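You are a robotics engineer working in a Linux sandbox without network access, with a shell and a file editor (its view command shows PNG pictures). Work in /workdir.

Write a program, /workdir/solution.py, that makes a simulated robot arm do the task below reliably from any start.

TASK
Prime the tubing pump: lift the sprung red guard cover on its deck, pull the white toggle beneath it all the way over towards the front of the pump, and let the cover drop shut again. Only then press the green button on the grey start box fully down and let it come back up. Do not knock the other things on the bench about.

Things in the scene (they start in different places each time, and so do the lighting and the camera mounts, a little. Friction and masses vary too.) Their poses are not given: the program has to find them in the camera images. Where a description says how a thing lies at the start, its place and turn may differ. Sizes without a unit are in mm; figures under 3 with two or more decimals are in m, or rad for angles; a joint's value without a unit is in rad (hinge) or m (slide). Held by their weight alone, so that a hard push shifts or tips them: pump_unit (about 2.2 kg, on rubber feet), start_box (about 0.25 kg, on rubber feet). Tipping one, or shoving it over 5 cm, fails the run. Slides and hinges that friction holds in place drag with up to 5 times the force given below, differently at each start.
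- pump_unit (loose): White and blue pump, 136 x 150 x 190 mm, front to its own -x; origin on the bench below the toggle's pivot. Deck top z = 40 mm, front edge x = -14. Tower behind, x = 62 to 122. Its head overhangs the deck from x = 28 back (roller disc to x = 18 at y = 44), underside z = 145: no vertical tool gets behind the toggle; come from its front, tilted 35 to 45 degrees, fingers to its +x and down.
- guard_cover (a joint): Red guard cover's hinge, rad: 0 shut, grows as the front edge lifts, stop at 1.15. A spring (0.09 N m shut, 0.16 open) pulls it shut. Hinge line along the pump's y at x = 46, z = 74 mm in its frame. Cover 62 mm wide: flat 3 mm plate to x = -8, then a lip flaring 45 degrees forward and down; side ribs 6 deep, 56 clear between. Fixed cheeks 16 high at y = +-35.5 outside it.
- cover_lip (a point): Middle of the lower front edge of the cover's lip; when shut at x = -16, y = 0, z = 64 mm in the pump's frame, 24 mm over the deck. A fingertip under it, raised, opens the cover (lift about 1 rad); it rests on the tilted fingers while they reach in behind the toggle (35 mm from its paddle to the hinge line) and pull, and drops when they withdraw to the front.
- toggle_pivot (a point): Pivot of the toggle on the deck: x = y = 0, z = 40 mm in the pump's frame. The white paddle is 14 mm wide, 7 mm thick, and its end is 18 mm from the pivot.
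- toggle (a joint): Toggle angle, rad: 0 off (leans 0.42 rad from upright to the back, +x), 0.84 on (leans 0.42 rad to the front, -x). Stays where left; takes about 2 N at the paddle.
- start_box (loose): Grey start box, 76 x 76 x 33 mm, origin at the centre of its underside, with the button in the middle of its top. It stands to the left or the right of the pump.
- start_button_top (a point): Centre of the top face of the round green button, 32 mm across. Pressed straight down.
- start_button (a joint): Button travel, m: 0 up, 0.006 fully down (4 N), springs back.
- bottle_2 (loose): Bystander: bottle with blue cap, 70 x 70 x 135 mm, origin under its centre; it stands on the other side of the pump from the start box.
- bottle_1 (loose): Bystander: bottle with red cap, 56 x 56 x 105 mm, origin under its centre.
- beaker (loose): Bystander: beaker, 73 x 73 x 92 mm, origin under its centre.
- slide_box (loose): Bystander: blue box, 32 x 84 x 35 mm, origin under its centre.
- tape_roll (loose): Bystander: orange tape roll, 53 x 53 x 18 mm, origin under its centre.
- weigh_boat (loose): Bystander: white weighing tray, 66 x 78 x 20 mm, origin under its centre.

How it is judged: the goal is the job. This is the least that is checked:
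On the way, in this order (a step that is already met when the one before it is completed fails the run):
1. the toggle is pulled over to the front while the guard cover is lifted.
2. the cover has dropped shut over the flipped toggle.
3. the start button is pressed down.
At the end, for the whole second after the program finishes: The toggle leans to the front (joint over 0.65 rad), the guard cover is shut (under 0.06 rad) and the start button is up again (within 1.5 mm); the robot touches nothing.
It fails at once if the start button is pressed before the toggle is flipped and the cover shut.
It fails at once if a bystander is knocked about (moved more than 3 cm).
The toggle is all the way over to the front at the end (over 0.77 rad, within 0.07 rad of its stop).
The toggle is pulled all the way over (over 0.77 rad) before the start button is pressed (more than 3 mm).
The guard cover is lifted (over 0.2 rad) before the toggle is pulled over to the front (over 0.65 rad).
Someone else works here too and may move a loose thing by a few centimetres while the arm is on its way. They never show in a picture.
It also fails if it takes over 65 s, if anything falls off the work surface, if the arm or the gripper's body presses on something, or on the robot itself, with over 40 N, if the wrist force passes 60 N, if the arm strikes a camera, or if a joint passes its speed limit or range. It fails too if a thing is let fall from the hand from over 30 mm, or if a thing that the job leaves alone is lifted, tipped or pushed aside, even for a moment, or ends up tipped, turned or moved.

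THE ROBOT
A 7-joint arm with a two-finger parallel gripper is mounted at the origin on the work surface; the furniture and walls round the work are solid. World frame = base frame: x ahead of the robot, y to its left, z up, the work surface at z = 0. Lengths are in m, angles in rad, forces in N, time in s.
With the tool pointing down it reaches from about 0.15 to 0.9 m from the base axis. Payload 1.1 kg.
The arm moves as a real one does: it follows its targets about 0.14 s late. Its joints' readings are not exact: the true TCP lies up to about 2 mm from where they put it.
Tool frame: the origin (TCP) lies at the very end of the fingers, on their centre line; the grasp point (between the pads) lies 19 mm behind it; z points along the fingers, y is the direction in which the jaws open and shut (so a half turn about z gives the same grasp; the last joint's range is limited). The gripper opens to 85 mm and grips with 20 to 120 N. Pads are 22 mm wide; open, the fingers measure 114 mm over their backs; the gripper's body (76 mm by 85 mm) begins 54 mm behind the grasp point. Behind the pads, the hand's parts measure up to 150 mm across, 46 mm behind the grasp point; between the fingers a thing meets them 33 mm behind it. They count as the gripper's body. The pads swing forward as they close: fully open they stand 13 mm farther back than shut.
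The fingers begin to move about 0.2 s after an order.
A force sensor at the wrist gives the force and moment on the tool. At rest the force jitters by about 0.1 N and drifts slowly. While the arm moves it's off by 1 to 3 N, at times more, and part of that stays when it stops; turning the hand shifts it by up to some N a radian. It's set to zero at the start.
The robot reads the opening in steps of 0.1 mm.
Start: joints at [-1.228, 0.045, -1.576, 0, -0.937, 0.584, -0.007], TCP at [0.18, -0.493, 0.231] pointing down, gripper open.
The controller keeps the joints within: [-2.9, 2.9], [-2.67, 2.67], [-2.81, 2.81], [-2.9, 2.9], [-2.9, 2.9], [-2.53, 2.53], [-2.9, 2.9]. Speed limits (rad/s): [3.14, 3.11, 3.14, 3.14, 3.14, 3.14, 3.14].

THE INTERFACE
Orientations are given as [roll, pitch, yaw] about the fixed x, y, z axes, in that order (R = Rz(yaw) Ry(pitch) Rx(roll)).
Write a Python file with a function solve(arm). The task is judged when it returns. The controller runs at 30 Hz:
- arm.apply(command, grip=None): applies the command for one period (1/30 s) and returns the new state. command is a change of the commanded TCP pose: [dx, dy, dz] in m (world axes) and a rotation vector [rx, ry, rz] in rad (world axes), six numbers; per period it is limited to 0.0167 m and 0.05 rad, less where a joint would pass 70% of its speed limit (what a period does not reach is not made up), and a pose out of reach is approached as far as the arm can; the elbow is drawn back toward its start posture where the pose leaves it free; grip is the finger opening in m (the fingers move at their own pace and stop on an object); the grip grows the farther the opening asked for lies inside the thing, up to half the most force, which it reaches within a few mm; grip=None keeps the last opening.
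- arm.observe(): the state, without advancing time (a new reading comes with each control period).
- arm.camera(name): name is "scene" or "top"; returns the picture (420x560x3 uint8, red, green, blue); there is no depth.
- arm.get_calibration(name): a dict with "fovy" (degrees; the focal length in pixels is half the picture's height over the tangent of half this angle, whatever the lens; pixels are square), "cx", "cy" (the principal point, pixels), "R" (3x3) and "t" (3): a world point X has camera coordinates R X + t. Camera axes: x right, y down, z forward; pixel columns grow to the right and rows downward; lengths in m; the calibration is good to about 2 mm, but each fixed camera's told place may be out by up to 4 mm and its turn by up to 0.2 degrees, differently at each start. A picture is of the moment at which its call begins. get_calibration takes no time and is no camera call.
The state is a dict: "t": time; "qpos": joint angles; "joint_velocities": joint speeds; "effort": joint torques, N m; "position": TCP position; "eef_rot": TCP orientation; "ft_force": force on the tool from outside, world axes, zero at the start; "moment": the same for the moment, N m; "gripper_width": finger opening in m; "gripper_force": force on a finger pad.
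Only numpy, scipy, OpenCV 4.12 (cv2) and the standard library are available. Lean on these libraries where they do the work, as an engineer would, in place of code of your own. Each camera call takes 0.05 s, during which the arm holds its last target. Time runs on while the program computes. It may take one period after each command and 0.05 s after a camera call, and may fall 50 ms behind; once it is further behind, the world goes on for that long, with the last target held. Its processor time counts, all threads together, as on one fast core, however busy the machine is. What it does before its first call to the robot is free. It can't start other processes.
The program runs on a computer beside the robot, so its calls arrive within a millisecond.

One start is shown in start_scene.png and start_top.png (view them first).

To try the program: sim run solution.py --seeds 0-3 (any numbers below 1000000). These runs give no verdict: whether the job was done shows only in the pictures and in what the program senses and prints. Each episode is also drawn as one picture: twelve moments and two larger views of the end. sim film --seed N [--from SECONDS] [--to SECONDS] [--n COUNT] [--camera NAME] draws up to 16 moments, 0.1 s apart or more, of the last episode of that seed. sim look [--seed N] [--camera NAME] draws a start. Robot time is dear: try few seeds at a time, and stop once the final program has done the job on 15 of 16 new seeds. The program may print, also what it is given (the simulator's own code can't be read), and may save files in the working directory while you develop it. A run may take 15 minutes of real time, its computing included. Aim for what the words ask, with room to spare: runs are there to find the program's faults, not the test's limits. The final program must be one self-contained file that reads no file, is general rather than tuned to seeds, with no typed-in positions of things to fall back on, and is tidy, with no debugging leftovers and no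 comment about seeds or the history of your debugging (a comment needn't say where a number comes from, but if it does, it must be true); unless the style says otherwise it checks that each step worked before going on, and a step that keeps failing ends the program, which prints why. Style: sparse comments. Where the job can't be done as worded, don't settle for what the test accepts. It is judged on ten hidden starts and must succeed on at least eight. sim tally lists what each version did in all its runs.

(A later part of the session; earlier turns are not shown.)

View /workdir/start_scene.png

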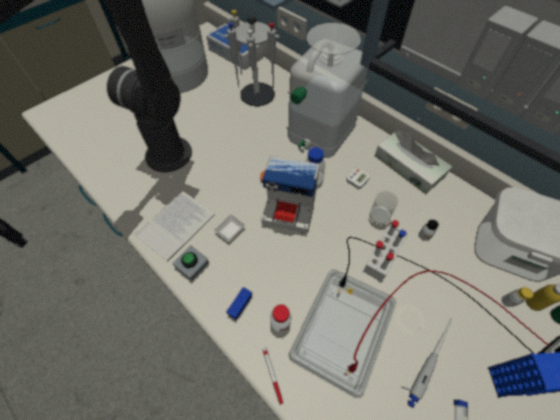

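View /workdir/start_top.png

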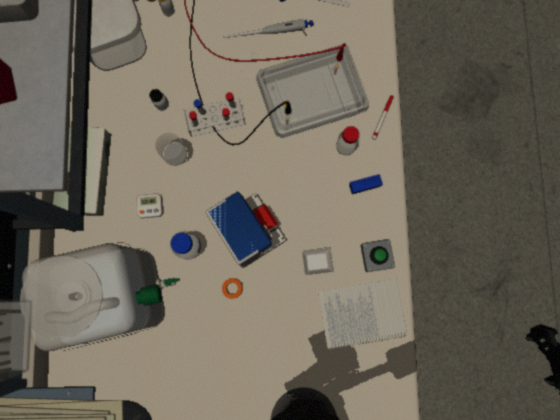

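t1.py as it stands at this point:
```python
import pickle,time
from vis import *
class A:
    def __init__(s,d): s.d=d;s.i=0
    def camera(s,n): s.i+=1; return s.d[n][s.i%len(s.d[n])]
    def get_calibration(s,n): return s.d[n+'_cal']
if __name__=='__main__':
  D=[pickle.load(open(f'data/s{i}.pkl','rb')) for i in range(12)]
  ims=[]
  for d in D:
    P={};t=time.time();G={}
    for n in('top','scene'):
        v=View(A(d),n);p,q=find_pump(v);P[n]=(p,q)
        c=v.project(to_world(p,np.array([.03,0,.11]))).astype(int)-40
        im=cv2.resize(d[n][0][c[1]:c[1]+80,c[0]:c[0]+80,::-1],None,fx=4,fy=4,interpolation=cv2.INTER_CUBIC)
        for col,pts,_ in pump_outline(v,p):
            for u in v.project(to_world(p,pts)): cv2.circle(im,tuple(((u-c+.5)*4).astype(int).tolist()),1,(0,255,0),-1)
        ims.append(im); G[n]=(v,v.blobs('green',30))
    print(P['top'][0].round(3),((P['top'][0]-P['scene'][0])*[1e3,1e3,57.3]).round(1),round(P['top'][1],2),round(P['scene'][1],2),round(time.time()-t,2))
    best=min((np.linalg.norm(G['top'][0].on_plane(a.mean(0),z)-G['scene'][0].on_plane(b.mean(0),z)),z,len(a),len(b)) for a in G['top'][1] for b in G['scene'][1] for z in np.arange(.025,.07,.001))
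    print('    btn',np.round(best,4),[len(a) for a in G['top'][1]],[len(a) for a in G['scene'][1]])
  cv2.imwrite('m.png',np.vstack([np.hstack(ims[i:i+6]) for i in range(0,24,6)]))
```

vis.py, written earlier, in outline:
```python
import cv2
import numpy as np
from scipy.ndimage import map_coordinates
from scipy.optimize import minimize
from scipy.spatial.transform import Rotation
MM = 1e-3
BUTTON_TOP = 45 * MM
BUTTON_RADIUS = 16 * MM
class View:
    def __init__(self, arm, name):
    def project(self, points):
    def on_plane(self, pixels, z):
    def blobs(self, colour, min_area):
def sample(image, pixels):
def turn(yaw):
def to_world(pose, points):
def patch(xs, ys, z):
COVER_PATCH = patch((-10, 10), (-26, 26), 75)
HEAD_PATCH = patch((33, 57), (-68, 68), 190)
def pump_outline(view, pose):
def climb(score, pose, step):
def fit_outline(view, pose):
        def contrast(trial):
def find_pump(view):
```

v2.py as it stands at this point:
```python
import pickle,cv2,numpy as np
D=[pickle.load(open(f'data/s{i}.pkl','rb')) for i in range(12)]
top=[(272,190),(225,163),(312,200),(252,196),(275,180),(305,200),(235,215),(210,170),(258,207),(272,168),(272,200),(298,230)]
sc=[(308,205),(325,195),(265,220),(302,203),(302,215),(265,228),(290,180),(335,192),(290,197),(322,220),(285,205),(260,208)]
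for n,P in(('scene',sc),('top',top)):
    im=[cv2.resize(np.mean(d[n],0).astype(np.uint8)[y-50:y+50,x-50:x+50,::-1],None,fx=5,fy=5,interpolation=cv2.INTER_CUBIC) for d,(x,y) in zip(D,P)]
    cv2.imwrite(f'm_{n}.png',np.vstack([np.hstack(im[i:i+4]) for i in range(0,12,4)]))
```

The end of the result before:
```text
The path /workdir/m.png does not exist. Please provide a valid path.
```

```bash
cd /workdir; sed -i "s/^    best=min/    if not G['scene'][1]: continue\n    best=min/" t1.py; python3 t1.py | tail -5
```

View /workdir/m.png

```text
    btn [2.90e-03 4.50e-02 1.38e+02 4.30e+01] [138, 266] [43]
[0.625 0.043 1.734] [ 7.7 -2.4  2.7] 0.79 0.55 0.27
[0.522 0.006 1.456] [ -1.7 -17.3  -0.5] 0.78 0.48 0.29
[ 0.446 -0.034  1.202] [-0.4 -3.9  3.4] 0.78 0.76 0.26
    btn [7.00e-04 4.70e-02 1.38e+02 6.50e+01] [138, 245] [65]
```

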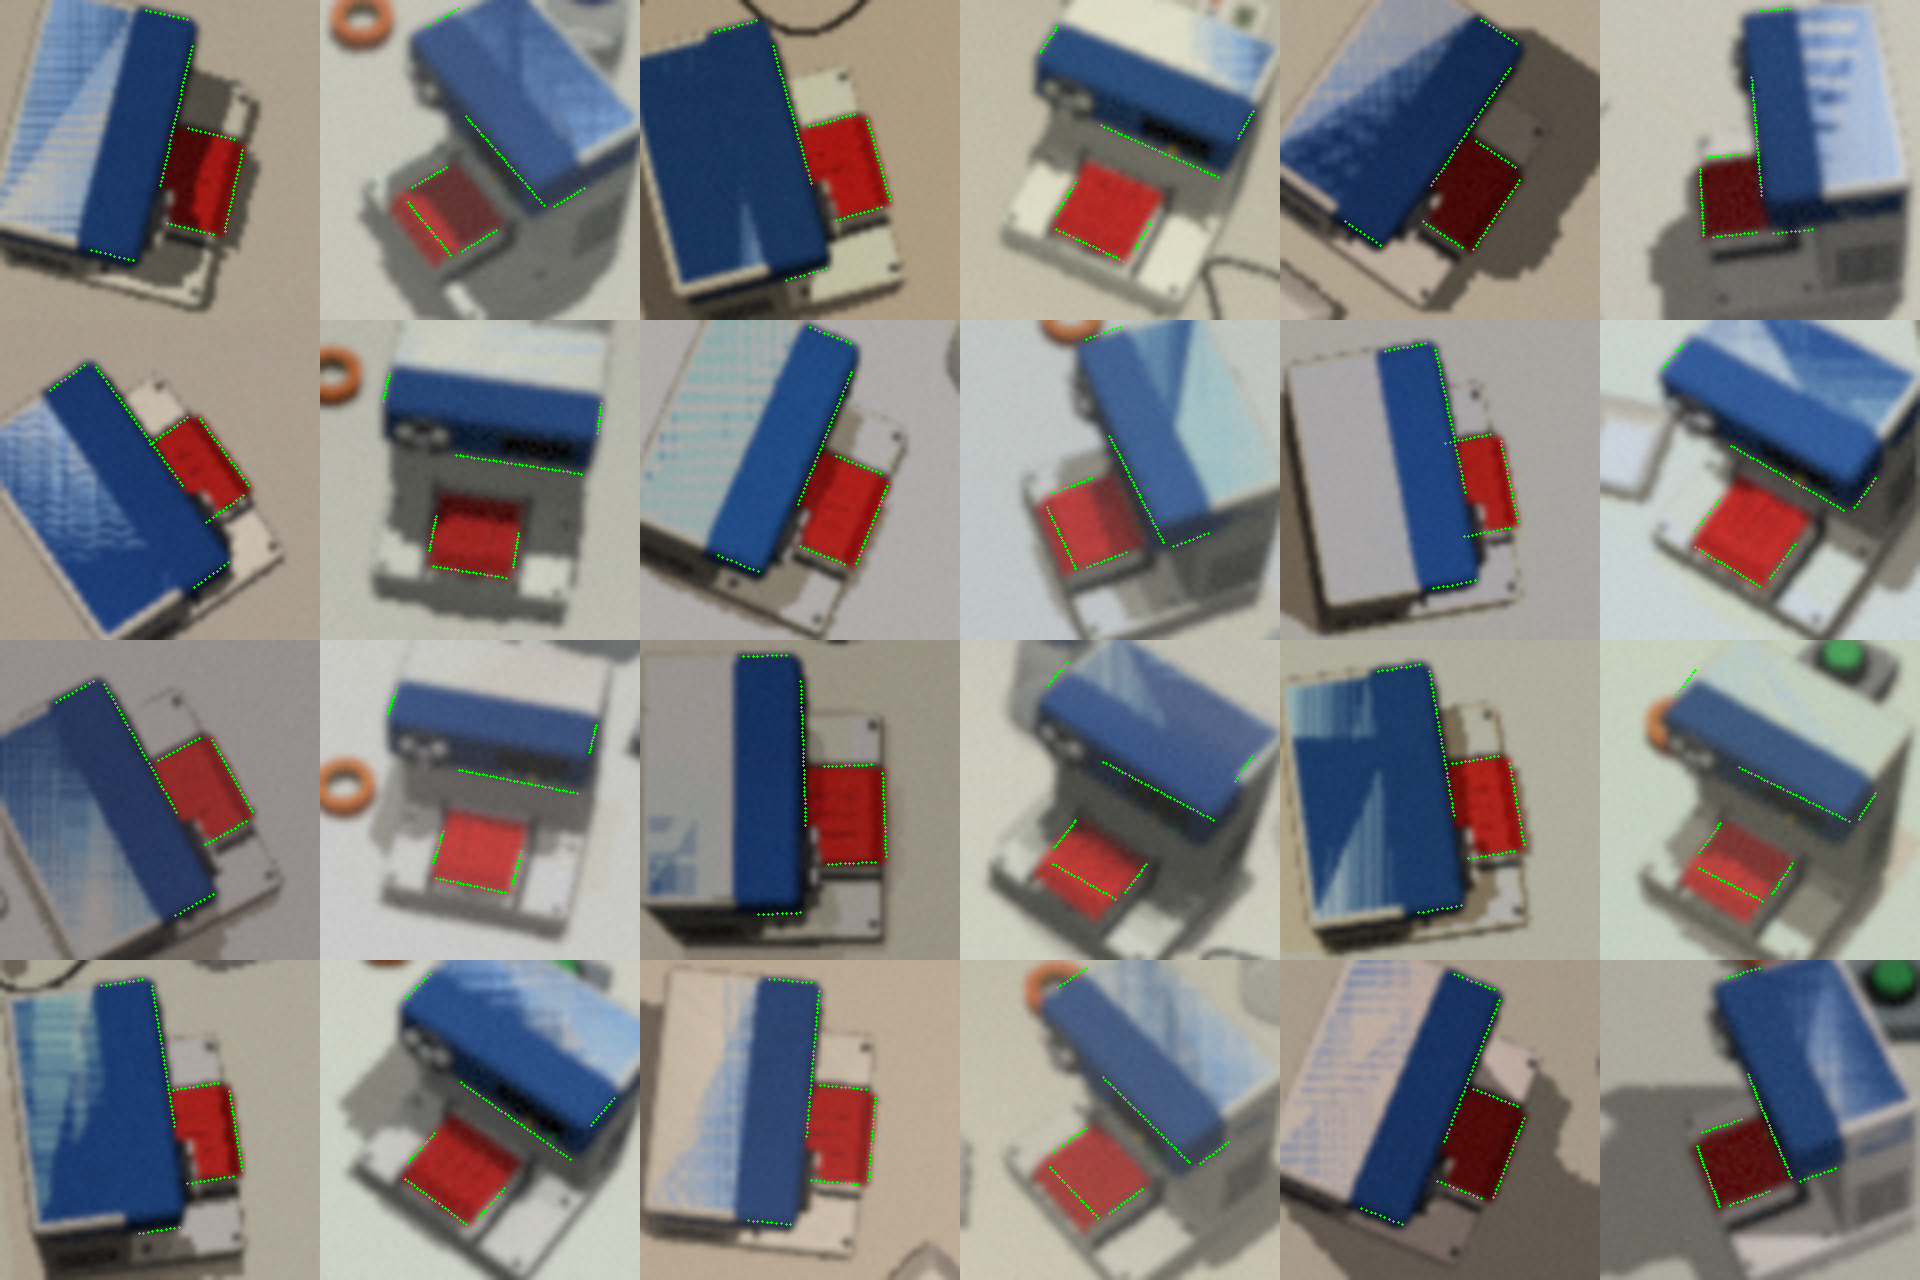

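```bash
cd /workdir; python3 - <<'E'
s=open('vis.py').read()
a=s.index('HY=73'); 
s=s[:a]+'''PATCHES = {"red": COVER_PATCH, "blue": HEAD_PATCH}


def outline(view, pose, colour):
    """Points on the edges of the shut cover (red) or the head (blue), and their inward normals in the picture."""
    if colour == "red":
        eye = turn(pose[2]).T @ (view.eye - [pose[0], pose[1], 0]) / MM
        edges = [((-17, -27, 65), (-17, 27, 65))]
        for side in (-1, 1):
            z = 69 if side * eye[1] > 31 else 75
            edges.append(((-10, 31 * side, z), (20, 31 * side, z)))
    else:
        edges = [((28, -68, 187), (28, 68, 187))] + [((33, y, 187), (58, y, 187)) for y in (-73, 73)]
    middle = view.project(to_world(pose, PATCHES[colour].mean(0)))
    points, normals = [], []
    for a, b in edges:
        line = np.linspace(a, b, int(np.linalg.norm(np.subtract(a, b)) / 2.5)) * MM
        first, last = view.project(to_world(pose, line[[0, -1]]))
        normal = (last - first)[::-1] * [-1, 1] / np.linalg.norm(last - first)
        points.extend(line)
        normals.extend([normal * np.sign(normal @ (middle - first))] * len(line))
    return np.array(points), np.array(normals)


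def fit_outline(view, pose, colours):
    """Refines a pump pose (x, y, yaw), the yaw only if the head is used; also returns a match from 0 to 1."""
    axes = np.diag([1, 1, 15])[:3 if "blue" in colours else 2] * 2 * MM
    simplex = np.vstack([np.zeros(len(axes)), np.eye(len(axes))])
    matches = []
    for maps, blur, reach in ((view.mask, 2.0, 2.5), (view.mask, 1.0, 1.5), (view.chroma, 0.5, 1.0)):
        parts = [(cv2.GaussianBlur(maps[c], None, blur), *outline(view, pose, c)) for c in colours]

        def cost(change):
            steps = []
            for image, points, inward in parts:
                pixels = view.project(to_world(pose + change @ axes, points))
                steps.append(sample(image, pixels - reach * inward) - sample(image, pixels + reach * inward))
            return np.concatenate(steps).mean()

        best = minimize(cost, simplex[0], method="Nelder-Mead",
                        options={"initial_simplex": simplex * blur, "xatol": 0.02, "fatol": 1e-3})
        pose = pose + best.x @ axes
        matches.append(-best.fun)
    return pose, matches[1]


def search_pump(view):
    def overlap(pose):
        return np.prod([sample(view.mask[c], view.project(to_world(pose, p))).mean() for c, p in PATCHES.items()])

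    guesses = [np.array([*view.on_plane(blob.mean(0), 74 * MM)[:2] - turn(yaw)[:2, 0] * back, yaw])
               for blob in view.blobs("red", 80) for yaw in np.radians(np.arange(0, 360, 8)) for back in (0, 12 * MM)]
    fits = [fit_outline(view, guess, ("red", "blue")) for guess in sorted(guesses, key=overlap)[-6:]]
    return max(fits, key=lambda fit: fit[1], default=(None, 0))
'''
open('vis.py','w').write(s)
E
cat > t2.py <<'E'
from t1 import *
for i in range(12):
    d=pickle.load(open(f'data/s{i}.pkl','rb'))
    v=View(A(d),'top');p,q=search_pump(v);p2,q2=fit_outline(View(A(d),'scene'),p,('red',));p3,q3=fit_outline(v,p,('red',));p4,q4=fit_outline(v,p,('blue',))
    k=np.array([1e3,1e3,57.3]);T=turn(p[2]).T
    print(i,p.round(3),*[(T@(x-p)*k).round(1) for x in(p2,p3,p4)],np.round([q,q2,q3,q4],2))
E
python3 t2.py
cat > mot.py <<'E'

RATE = 30


class Failure(Exception):
    pass


class Hand:
    """Straight and guarded moves of the closed gripper."""

    def __init__(self, arm):
        self.arm = arm
        self.state = arm.observe()
        self.target = self.position
        self.attitude = Rotation.from_euler("xyz", self.state["eef_rot"])
        self.bias = np.zeros(3)

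    @property
    def position(self):
        return np.array(self.state["position"])

    @property
    def force(self):
        return self.state["ft_force"] - self.bias

    def step(self, shift=(0, 0, 0), spin=(0, 0, 0)):
        self.state = self.arm.apply(np.concatenate([shift, spin]), grip=0.0)
        self.target = self.target + shift
        self.attitude = Rotation.from_rotvec(spin) * self.attitude

    def wait(self, seconds):
        """Holds still; returns the mean force."""
        forces = []
        for _ in range(round(seconds * RATE)):
            self.step()
            forces.append(self.force)
        return np.mean(forces, axis=0)

    def tare(self):
        self.bias = self.bias + self.wait(0.2)

    def move(self, goal, attitude=None, speed=0.25, limit=20):
        shift = goal - self.target
        spin = np.zeros(3) if attitude is None else (attitude * self.attitude.inv()).as_rotvec()
        seconds = 0.25 + max(np.linalg.norm(shift) / speed, np.linalg.norm(spin) / 0.7)
        progress = (1 - np.cos(np.linspace(0, np.pi, round(seconds * RATE) + 1))) / 2
        for part in np.diff(progress):
            self.step(shift * part, spin * part)
            if np.linalg.norm(self.force) > limit:
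                raise Failure("the hand ran into something")

    def settle(self):
        """Comes to rest in free space and takes out what is left of the pose error."""
        goal, attitude = self.target, self.attitude
        self.wait(0.35)
        self.target = self.position
        self.attitude = Rotation.from_euler("xyz", self.state["eef_rot"])
        print('settle',(goal-self.target)*1e3,(attitude*self.attitude.inv()).magnitude())
        self.move(goal, attitude)
        self.wait(0.25)
        self.tare()

    def probe(self, direction, reach, force=3.0, speed=0.01):
        for _ in range(round(reach / speed * RATE)):
            self.step(direction * speed / RATE)
            if -self.force @ direction > force:
                return self.position
        return None

def tool_attitude(yaw, tilt):
    return Rotation.from_euler("ZY", [yaw, np.pi - tilt])

class Rec:
    def __init__(s,arm): s.a=arm;s.log=[];s.pics=[];s.cmd=np.array(arm.observe()['position']);s.marks=[]
    def apply(s,c,grip=None):
        st=s.a.apply(c,grip=grip);s.cmd=s.cmd+c[:3];s.log.append(dict(st,cmd=s.cmd));return st
    def observe(s): return s.a.observe()
    def camera(s,n):
        p=s.a.camera(n);s.pics.append((s.a.observe()['t'],n,p));return p
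    def get_calibration(s,n): return s.a.get_calibration(n)
    def save(s,name,**k):
        import pickle
        pickle.dump(dict(log=s.log,pics=s.pics,cal={n:s.a.get_calibration(n) for n in('top','scene')},**k),open(name,'wb'))
E
cat > e1.py <<'E'
def solve(arm):
    arm=Rec(arm)
    p,_=search_pump(View(arm,'top'));p2,_=fit_outline(View(arm,'scene'),p,('red',));p=(p+p2)/2
    h=Hand(arm);W=lambda x,z,y=0:to_world(p,np.array([x,y,z])*MM)
    L=lambda w:None if w is None else (turn(p[2]).T@(w-[p[0],p[1],0])*1e3).round(1)
    ex=turn(p[2])[:,0];ez=np.array([0,0,1.])
    def pics(): arm.camera('top');arm.camera('scene')
    try:
        at=tool_attitude(p[2],np.radians(35))
        h.move(W(-45,230),at);pics()
        h.move(W(-35,110));h.settle();pics();print(h.state['qpos'],h.state['gripper_width'])
        h.move(W(8,92));h.settle()
        print('cover top',L(h.probe(-ez,.02)),h.state['t']);h.wait(.5)
        h.move(W(8,92));h.move(W(-40,92));h.move(W(-40,28),speed=.08);h.settle();pics()
        c=L(h.probe(ex,.03));print('deck front',c,h.state['t']);h.wait(.5)
        h.move(W(-36,28));h.move(W(-36,45));h.settle()
        dx=c[0]+23
        h.move(W(-18+dx,43),speed=.02,limit=8);h.settle();pics()
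        print('lip',L(h.probe(ez,.025,force=7)),h.state['t']);h.wait(.5);pics()
        h.move(h.target-ex*.03,speed=.03)
    finally: arm.save('e.pkl',pose=p)
E
cat vis.py mot.py e1.py > x.py; sim run x.py --seeds 0
```

```text
0 [0.552 0.043 1.333] [1.  8.5 0. ] [-0.7 -0.2  0. ] [ 0.4  0.4 -0.1] [0.77 0.78 0.81 0.77]
1 [0.624 0.138 1.822] [-6.4 -3.5  0. ] [-0.1 -0.1  0. ] [ 0.   0.4 -0.2] [0.77 0.82 0.81 0.74]
2 [ 0.49  -0.063  0.922] [0.4 4.3 0. ] [-0.5 -0.4  0. ] [ 0.2  0.8 -0.3] [0.78 0.67 0.8  0.78]
3 [0.577 0.085 2.175] [-1.3 -1.4  0. ] [-1.3 -0.   0. ] [ 0.1 -0.1  0. ] [0.76 0.79 0.75 0.78]
4 [0.577 0.008 1.137] [-1.8 -1.2  0. ] [-0.1 -0.3  0. ] [ 0.1  0.8 -0.2] [0.8  0.81 0.83 0.8 ]
5 [ 0.545 -0.058  1.733] [-2.5 -2.5  0. ] [-0.9  0.   0. ] [ 0.3  0.3 -0.2] [0.75 0.82 0.7  0.81]
6 [0.511 0.118 2.096] [ 0.4 -0.8  0. ] [-0.9 -0.   0. ] [ 0.5  0.2 -0.2] [0.79 0.83 0.8  0.82]
7 [0.6   0.152 1.572] [0.2 3.1 0. ] [ 0.3 -0.   0. ] [-0.4  0.8 -0.3] [0.8  0.81 0.84 0.81]
8 [0.527 0.055 1.698] [-1.2 -5.   0. ] [-0.6 -0.2  0. ] [ 0.3  0.7 -0.2] [0.78 0.83 0.79 0.81]
9 [0.625 0.043 1.724] [2.5 7.5 0. ] [-0.5 -0.   0. ] [ 0.2  0.2 -0.2] [0.75 0.82 0.78 0.75]
10 [0.522 0.007 1.447] [2.6 0.9 0. ] [-0.3 -0.3  0. ] [ 0.1  0.4 -0.2] [0.79 0.8  0.8  0.8 ]
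11 [ 0.446 -0.033  1.186] [ 0.1 -0.   0. ] [-1.2 -0.1  0. ] [ 0.3  0.3 -0.2] [0.78 0.76 0.78 0.8 ]
seed 0: ran (23.58 s, 0.08 s of it while the program computed)
  peaks (forces smoothed over 0.04 s; joint_speed as a share of its limit): {'wrist_N': 10.48, 'joint_speed': 0.24}
  printed:
    settle [-0.31055214  0.48570489 -0.80095729] 0.0013361067917042704
    [-0.43372816  0.21566725 -1.79289154  0.6192199  -0.8723429   0.44954154
      1.15926466] 0.0
    settle [ 0.4134406  -0.36602505  0.35403433] 0.0010884198722709848
    cover top [ 7.8 -0.3 80.1] 7.85
    settle [-0.30245613  0.32609607 -0.4068968 ] 0.0011142726214774389
    deck front [-21.4   0.1  27.8] 13.3167
    settle [-0.01885544 -0.13901979  0.18419075] 0.00012110444246085009
    settle [ 0.10215684  0.15299383 -0.0460507 ] 0.000360204656141025
    lip None 20.4167
seed 0 drawn, picture: /workdir/pics/film_13_0.png
1 run
```

View /workdir/pics/film_13_0.png

```bash
cd /workdir; cat > lg.py <<'E'
import pickle,sys
from vis import *
d=pickle.load(open(sys.argv[1],'rb'));p=d['pose'];T=turn(p[2]).T
L=lambda w:(T@(w-[p[0],p[1],0])*1e3)
for s in [s for s in d['log'] if float(sys.argv[2])<s['t']<float(sys.argv[3])][::int(sys.argv[4])]:
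    print('%.2f'%s['t'],'cmd %6.1f %6.1f'%tuple(L(s['cmd'])[[0,2]]),'pos %6.1f %5.1f %6.1f'%tuple(L(s['position'])),'F %5.1f %5.1f %5.1f'%tuple(T@s['ft_force']))
E
python3 lg.py e.pkl 7.4 8.4 2;echo; python3 lg.py e.pkl 12.9 13.8 2; echo; python3 lg.py e.pkl 16 22.5 4
python3 -c "
import pickle,cv2,numpy as np
d=pickle.load(open('e.pkl','rb'));P=d['pics'][4:]
cv2.imwrite('m.png',np.vstack([np.hstack([cv2.resize(p[2][100:300,180:380,::-1],None,fx=2,fy=2,interpolation=cv2.INTER_CUBIC) for p in P[k::2]]) for k in(0,1)]))"; sim film --seed 0 --camera foo
```

View /workdir/m.png

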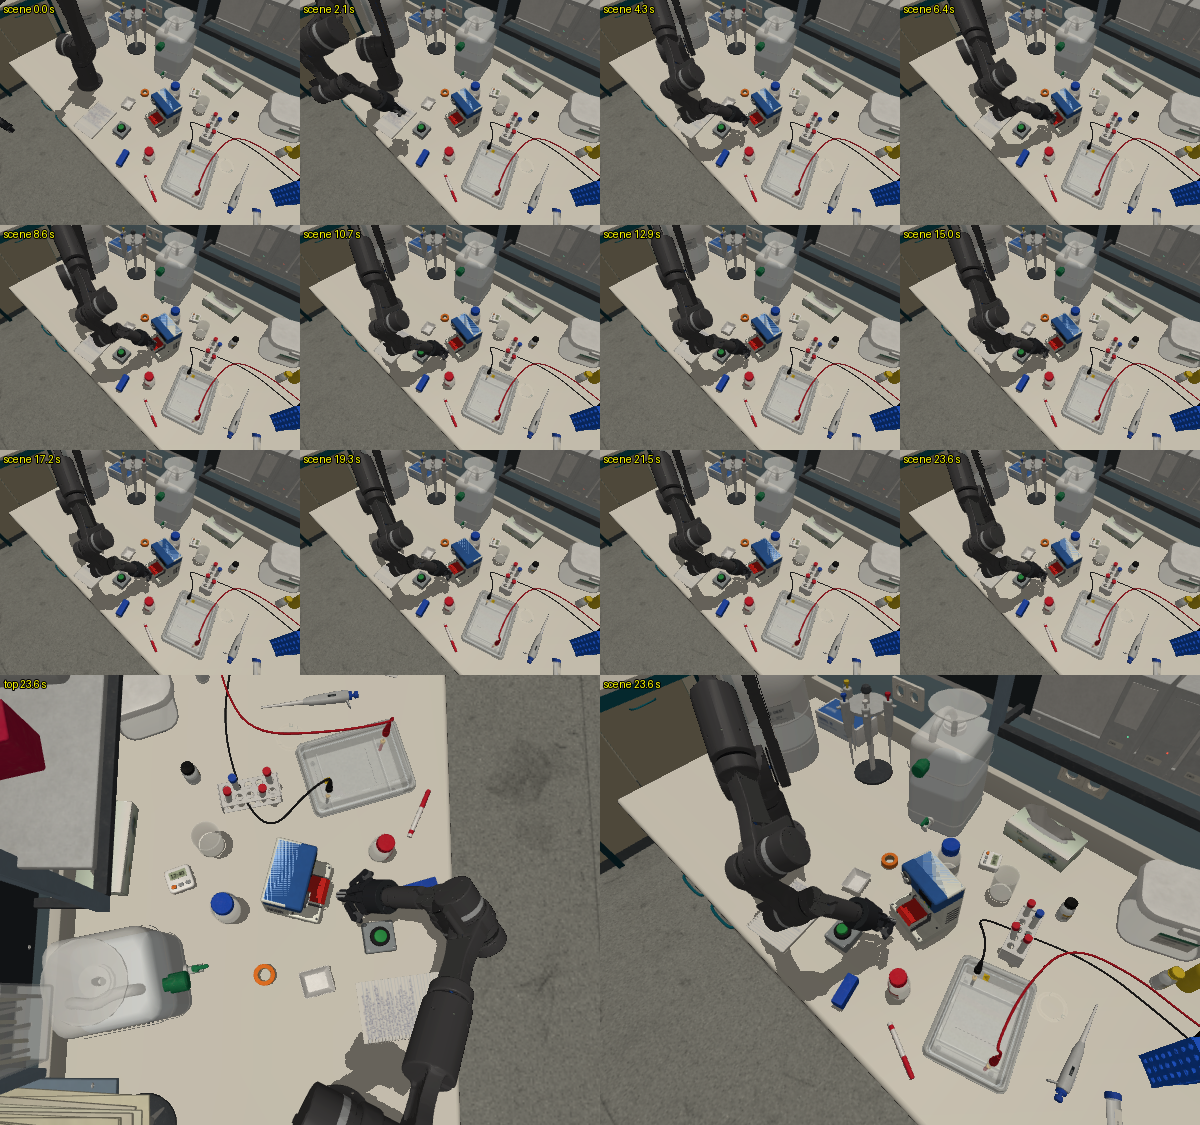

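```text
7.42 cmd    8.1   82.2 pos    7.7  -0.3   84.3 F  -0.2  -0.3   0.6
7.48 cmd    8.1   81.6 pos    7.7  -0.3   83.6 F  -0.1  -0.7   0.5
7.55 cmd    8.1   80.9 pos    7.7  -0.3   82.9 F  -0.0  -0.8   0.7
7.62 cmd    8.1   80.2 pos    7.7  -0.3   82.2 F  -0.1  -0.6   0.6
7.68 cmd    8.1   79.6 pos    7.7  -0.3   81.6 F  -0.2  -0.4   0.7
7.75 cmd    8.1   78.9 pos    7.7  -0.3   80.9 F  -0.1  -0.4   0.6
7.82 cmd    8.1   78.2 pos    7.7  -0.3   80.3 F  -0.2  -0.6   2.1
7.88 cmd    8.1   77.9 pos    7.8  -0.4   80.0 F  -3.2   0.5   6.8
7.95 cmd    8.1   77.9 pos    7.9  -0.4   79.8 F  -4.6   1.1   9.6
8.02 cmd    8.1   77.9 pos    7.8  -0.4   79.8 F  -4.8   1.4  10.2
8.08 cmd    8.1   77.9 pos    7.8  -0.4   79.8 F  -4.5   1.6   9.8
8.15 cmd    8.1   77.9 pos    7.8  -0.4   79.8 F  -4.3   1.7   9.9
8.22 cmd    8.1   77.9 pos    7.8  -0.4   79.8 F  -4.5   1.7   9.9
8.28 cmd    8.1   77.9 pos    7.8  -0.4   79.8 F  -4.5   1.7   9.8
8.35 cmd    8.1   77.9 pos    7.8  -0.4   79.8 F  -4.5   1.7  10.0

12.92 cmd  -23.6   27.1 pos  -25.1   0.4   27.8 F  -0.5  -0.6   0.4
12.98 cmd  -22.9   27.1 pos  -24.5   0.3   27.8 F  -0.5  -0.6   0.7
13.05 cmd  -22.3   27.1 pos  -23.9   0.3   27.8 F  -0.5  -0.7   0.6
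13.12 cmd  -21.6   27.1 pos  -23.2   0.2   27.8 F  -0.2  -0.5   0.6
13.18 cmd  -20.9   27.1 pos  -22.6   0.2   27.8 F  -0.2  -0.5   0.7
13.25 cmd  -20.3   27.1 pos  -21.9   0.2   27.8 F  -0.3  -0.6   0.6
13.32 cmd  -19.6   27.1 pos  -21.4   0.1   27.8 F  -3.8   0.3   1.6
13.38 cmd  -19.6   27.1 pos  -21.2   0.0   27.8 F  -8.6   2.5   3.2
13.45 cmd  -19.6   27.1 pos  -21.2   0.0   27.8 F  -9.6   3.2   3.7
13.52 cmd  -19.6   27.1 pos  -21.2   0.0   27.8 F  -9.5   3.1   3.7
13.58 cmd  -19.6   27.1 pos  -21.2   0.0   27.8 F  -9.4   3.2   3.7
13.65 cmd  -19.6   27.1 pos  -21.2   0.0   27.8 F  -9.4   3.2   3.6
13.72 cmd  -19.6   27.1 pos  -21.2   0.0   27.8 F  -9.5   3.2   3.7
13.78 cmd  -19.6   27.1 pos  -21.2   0.0   27.8 F  -9.4   3.2   3.7

16.02 cmd  -28.8   43.6 pos  -33.5   0.6   45.2 F  -0.5  -0.4   0.6
16.15 cmd  -25.5   43.3 pos  -30.2   0.3   45.2 F  -0.2  -0.7   0.2
16.28 cmd  -22.3   43.0 pos  -26.4  -0.9   45.2 F  -0.5  -0.7   0.5
16.42 cmd  -19.5   42.7 pos  -22.8  -0.3   44.3 F  -0.9  -0.4   0.7
16.55 cmd  -17.4   42.5 pos  -19.9   0.0   43.6 F  -0.1  -0.4   0.5
16.68 cmd  -16.3   42.3 pos  -17.8   0.1   43.3 F  -0.2  -0.2   0.5
16.82 cmd  -16.2   42.3 pos  -16.8   0.1   43.1 F  -0.1  -0.7   0.6
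16.95 cmd  -16.2   42.3 pos  -16.6   0.1   43.1 F  -0.4  -0.7   0.6
17.08 cmd  -16.2   42.3 pos  -16.6   0.1   43.0 F  -0.3  -0.7   0.6
17.22 cmd  -16.1   42.3 pos  -16.6   0.1   43.0 F  -0.3  -0.7   0.5
17.35 cmd  -16.0   42.3 pos  -16.5   0.0   43.0 F  -0.4  -0.7   0.5
17.48 cmd  -16.0   42.3 pos  -16.4   0.1   43.0 F  -0.4  -0.6   0.4
17.62 cmd  -16.0   42.3 pos  -16.3   0.1   43.0 F  -0.5  -0.6   0.4
17.75 cmd  -16.0   42.3 pos  -16.3   0.1   43.0 F  -0.4  -0.6   0.4
17.98 cmd  -16.0   43.0 pos  -16.3   0.0   43.0 F  -0.4  -0.5   0.4
18.12 cmd  -16.0   44.3 pos  -16.4  -0.2   43.5 F  -0.4  -0.5   0.1
18.25 cmd  -16.0   45.6 pos  -16.5  -0.6   44.4 F  -2.3   1.5  -1.5
18.38 cmd  -16.0   47.0 pos  -16.5  -0.9   45.5 F  -3.9   1.7  -1.4
18.52 cmd  -16.0   48.3 pos  -16.6  -0.7   46.6 F  -4.4   0.0  -1.6
18.65 cmd  -16.0   49.6 pos  -16.7  -0.5   47.8 F  -4.9  -2.1  -1.9
18.78 cmd  -16.0   51.0 pos  -16.8  -0.5   49.2 F  -5.5  -2.2  -1.4
18.92 cmd  -16.0   52.3 pos  -16.9  -0.5   50.5 F  -5.9  -2.4  -1.7
19.05 cmd  -16.0   53.6 pos  -16.9  -0.5   51.8 F  -6.5  -2.3  -1.5
19.18 cmd  -16.0   55.0 pos  -16.9  -0.5   53.1 F  -6.6  -1.9  -1.2
19.32 cmd  -16.0   56.3 pos  -16.9  -0.5   54.5 F  -6.7  -2.0  -1.5
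19.45 cmd  -16.0   57.6 pos  -16.9  -0.5   55.8 F  -6.5  -1.8  -1.2
19.58 cmd  -16.0   59.0 pos  -16.9  -0.5   57.2 F  -6.2  -2.4  -1.2
19.72 cmd  -16.0   60.3 pos  -16.8  -0.5   58.6 F  -6.2  -2.0  -0.8
19.85 cmd  -16.0   61.6 pos  -16.7  -0.5   60.0 F  -5.8  -2.1  -1.2
19.98 cmd  -16.0   63.0 pos  -16.6  -0.5   61.4 F  -5.3  -2.4  -1.0
20.12 cmd  -16.0   64.3 pos  -16.4  -0.4   62.9 F  -4.5  -2.9  -1.0
20.25 cmd  -16.0   65.6 pos  -16.2  -0.4   64.7 F  -3.4  -2.9  -1.1
20.38 cmd  -16.0   67.0 pos  -15.9   0.2   66.3 F  -2.4  -2.6  -1.2
20.52 cmd  -16.0   67.3 pos  -15.8   0.6   67.5 F  -1.6  -1.8  -1.3
20.65 cmd  -16.0   67.3 pos  -15.8   0.7   67.9 F  -1.0  -1.7  -1.3
20.78 cmd  -16.0   67.3 pos  -15.9   0.7   67.9 F  -1.0  -1.2  -1.4
20.92 cmd  -16.0   67.3 pos  -15.9   0.7   67.9 F  -0.8  -0.8  -1.4
21.15 cmd  -16.8   67.3 pos  -16.0   0.7   67.9 F  -0.6  -0.7  -1.4
21.28 cmd  -19.1   67.3 pos  -16.2   0.7   68.0 F  -0.3  -0.5  -1.2
21.42 cmd  -22.8   67.3 pos  -18.7   0.3   68.2 F  -0.2  -0.4  -0.9
21.55 cmd  -27.3   67.3 pos  -23.0  -0.3   68.5 F  -0.4   0.2  -0.9
21.68 cmd  -32.2   67.3 pos  -27.5  -0.4   69.1 F   0.4  -0.5   0.4
21.82 cmd  -37.0   67.3 pos  -32.6  -0.8   69.7 F   0.3  -1.1   0.6
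21.95 cmd  -41.1   67.3 pos  -37.5  -0.8   69.8 F   0.2  -0.6   0.8
22.08 cmd  -44.2   67.3 pos  -41.5  -0.4   68.9 F  -0.3  -0.8   0.9
22.22 cmd  -45.8   67.3 pos  -44.5  -0.1   68.3 F  -0.2  -0.6   0.6
refused: cameras: scene, top
```

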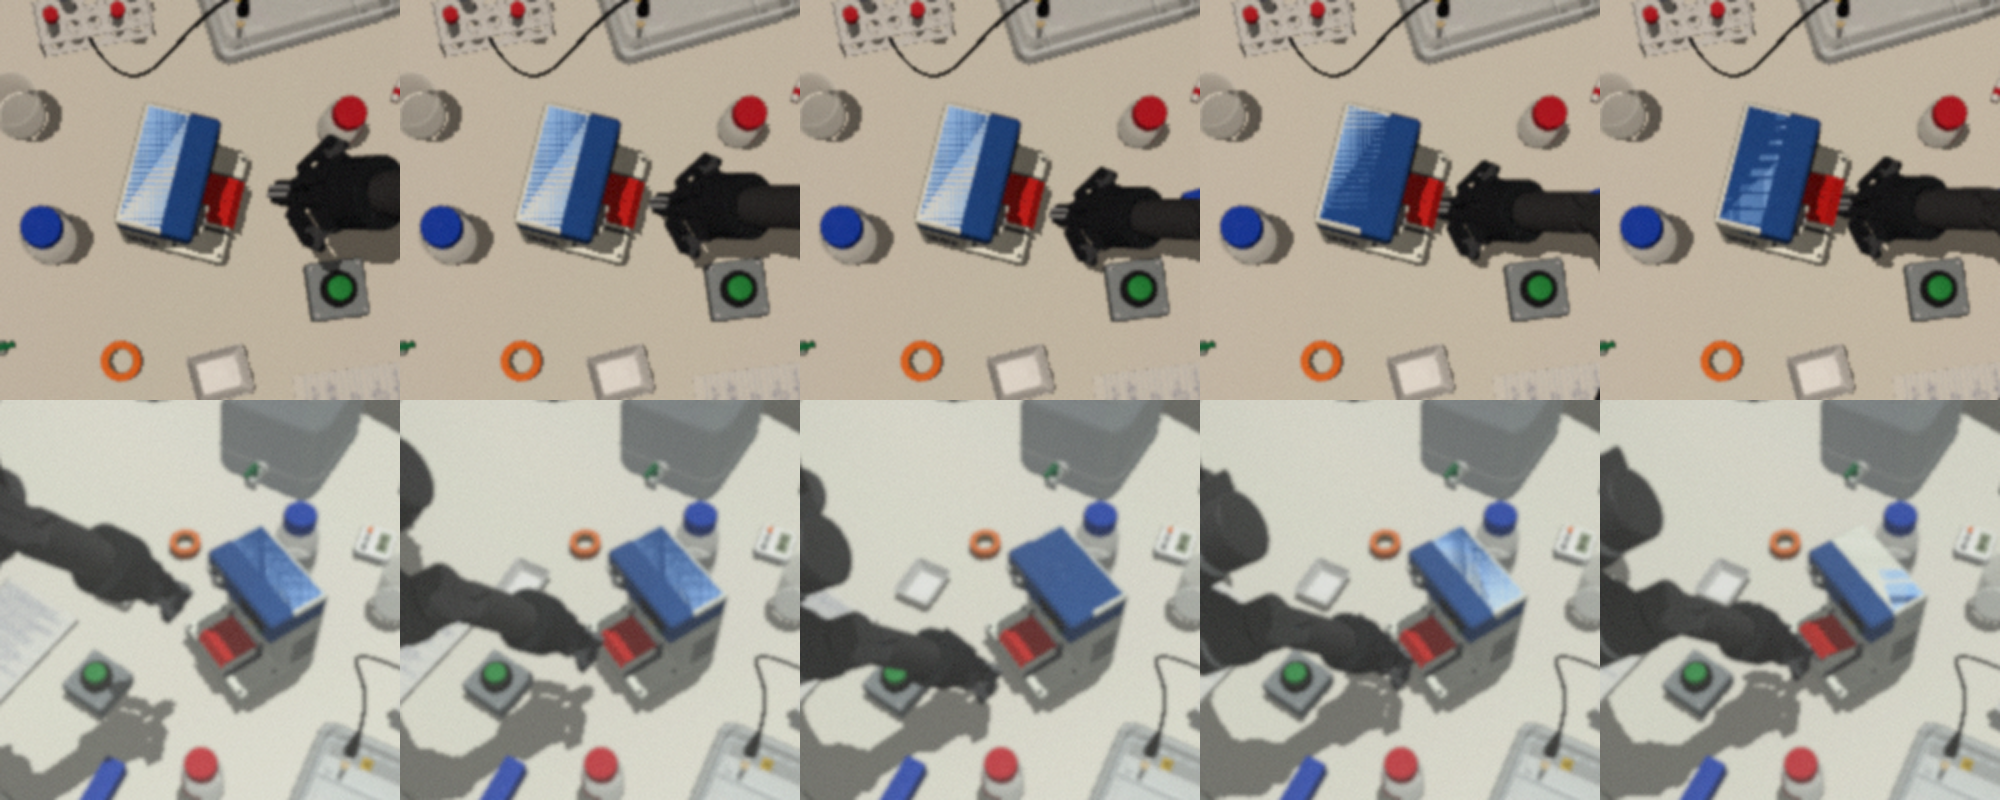

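```bash
cd /workdir; sed -i "/print('settle'/d" mot.py; cat > e2.py <<'E'
def solve(arm):
    arm=Rec(arm)
    p,_=search_pump(View(arm,'top'));p2,_=fit_outline(View(arm,'scene'),p,('red',));p=(p+p2)/2
    h=Hand(arm);W=lambda x,z,y=0:to_world(p,np.array([x,y,z])*MM)
    L=lambda w:None if w is None else (turn(p[2]).T@(w-[p[0],p[1],0])*1e3).round(1)
    ex=turn(p[2])[:,0];ez=np.array([0,0,1.]);th=np.radians(35)
    d=np.array([np.sin(th),-np.cos(th)]);n=np.array([np.cos(th),np.sin(th)]);V=lambda v:ex*v[0]+ez*v[1]
    def pics(): arm.camera('top');arm.camera('scene')
    def mark(s): print(s,round(h.state['t'],2))
    lip=lambda a:np.array([46-62.8*np.cos(a-.16),74+62.8*np.sin(a-.16)])
    def arc(a0,a1,T):
        for u in (1-np.cos(np.linspace(0,np.pi,int(T*30))))/2:
            h.step(W(*(lip(a0+(a1-a0)*u)-12*n+10*d))-h.target)
            if np.linalg.norm(h.force)>15: raise Failure('arc')
    try:
        at=tool_attitude(p[2],th)
        h.move(W(-45,230),at)
        h.move(W(-38,28));h.settle()
        c=L(h.probe(ex,.03));print('deck front',c,h.state['t'])
        p[:2]+=ex[:2]*(c[0]+23-.3)*MM
        h.move(W(-28,30),speed=.03);h.move(W(-27,42),speed=.03);h.tare()
        mark('hook');h.move(W(-20,42),speed=.02,limit=8);h.move(W(*(lip(0)-12*n+10*d)),speed=.02)
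        mark('lift');arc(0,.92,2.5);h.wait(.3);pics()
        mark('insert');h.move(W(*(np.array([10.5,55])+16*n+7*d)),speed=.015,limit=15);h.wait(.3);pics()
        mark('touch');h.tare();print(L(h.probe(-V(n),.01,force=2.5,speed=.005)))
        mark('pull');print(L(h.probe(V([-.97,.24]),.019,force=12,speed=.006)));h.wait(.3);pics()
        mark('out');h.move(h.target+V(n)*.004,speed=.02,limit=30);h.move(W(*(lip(.75)-12*n+10*d)),speed=.04);arc(.75,.25,1.2);h.move(h.target-ex*.025,speed=.03);pics()
        h.move(W(-45,240));h.wait(.3)
        v=View(arm,'top');b=min(v.blobs('green',60),key=lambda b:abs(len(b)-130));B=v.on_plane(b.mean(0),.047)
        h.move(B+[0,0,.2],tool_attitude(p[2],0));h.move(B+[0,0,.015]);h.settle();pics()
        mark('press');print(h.probe(-ez,.03,force=7,speed=.008));h.wait(.3);h.move(B+[0,0,.1])
    finally: arm.save('e.pkl',pose=p)
E
cat vis.py mot.py e2.py > x.py; sim run x.py --seeds 9
```

```text
seed 9: ran (34.51 s, 0.17 s of it while the program computed)
  peaks (forces smoothed over 0.04 s; joint_speed as a share of its limit): {'wrist_N': 12.6, 'joint_speed': 0.31}
  printed:
    deck front [-22.5   0.   27.7] 7.1083
    hook 8.47
    lift 9.68
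    insert 12.47
    touch 16.71
    [22.4 -0.2 54.2]
    pull 18.61
    [ 8.2  0.5 56.5]
    out 21.51
    press 30.41
    [0.54684628 0.24207418 0.04871992]
seed 9 drawn, picture: /workdir/pics/film_14_9.png
1 run
```

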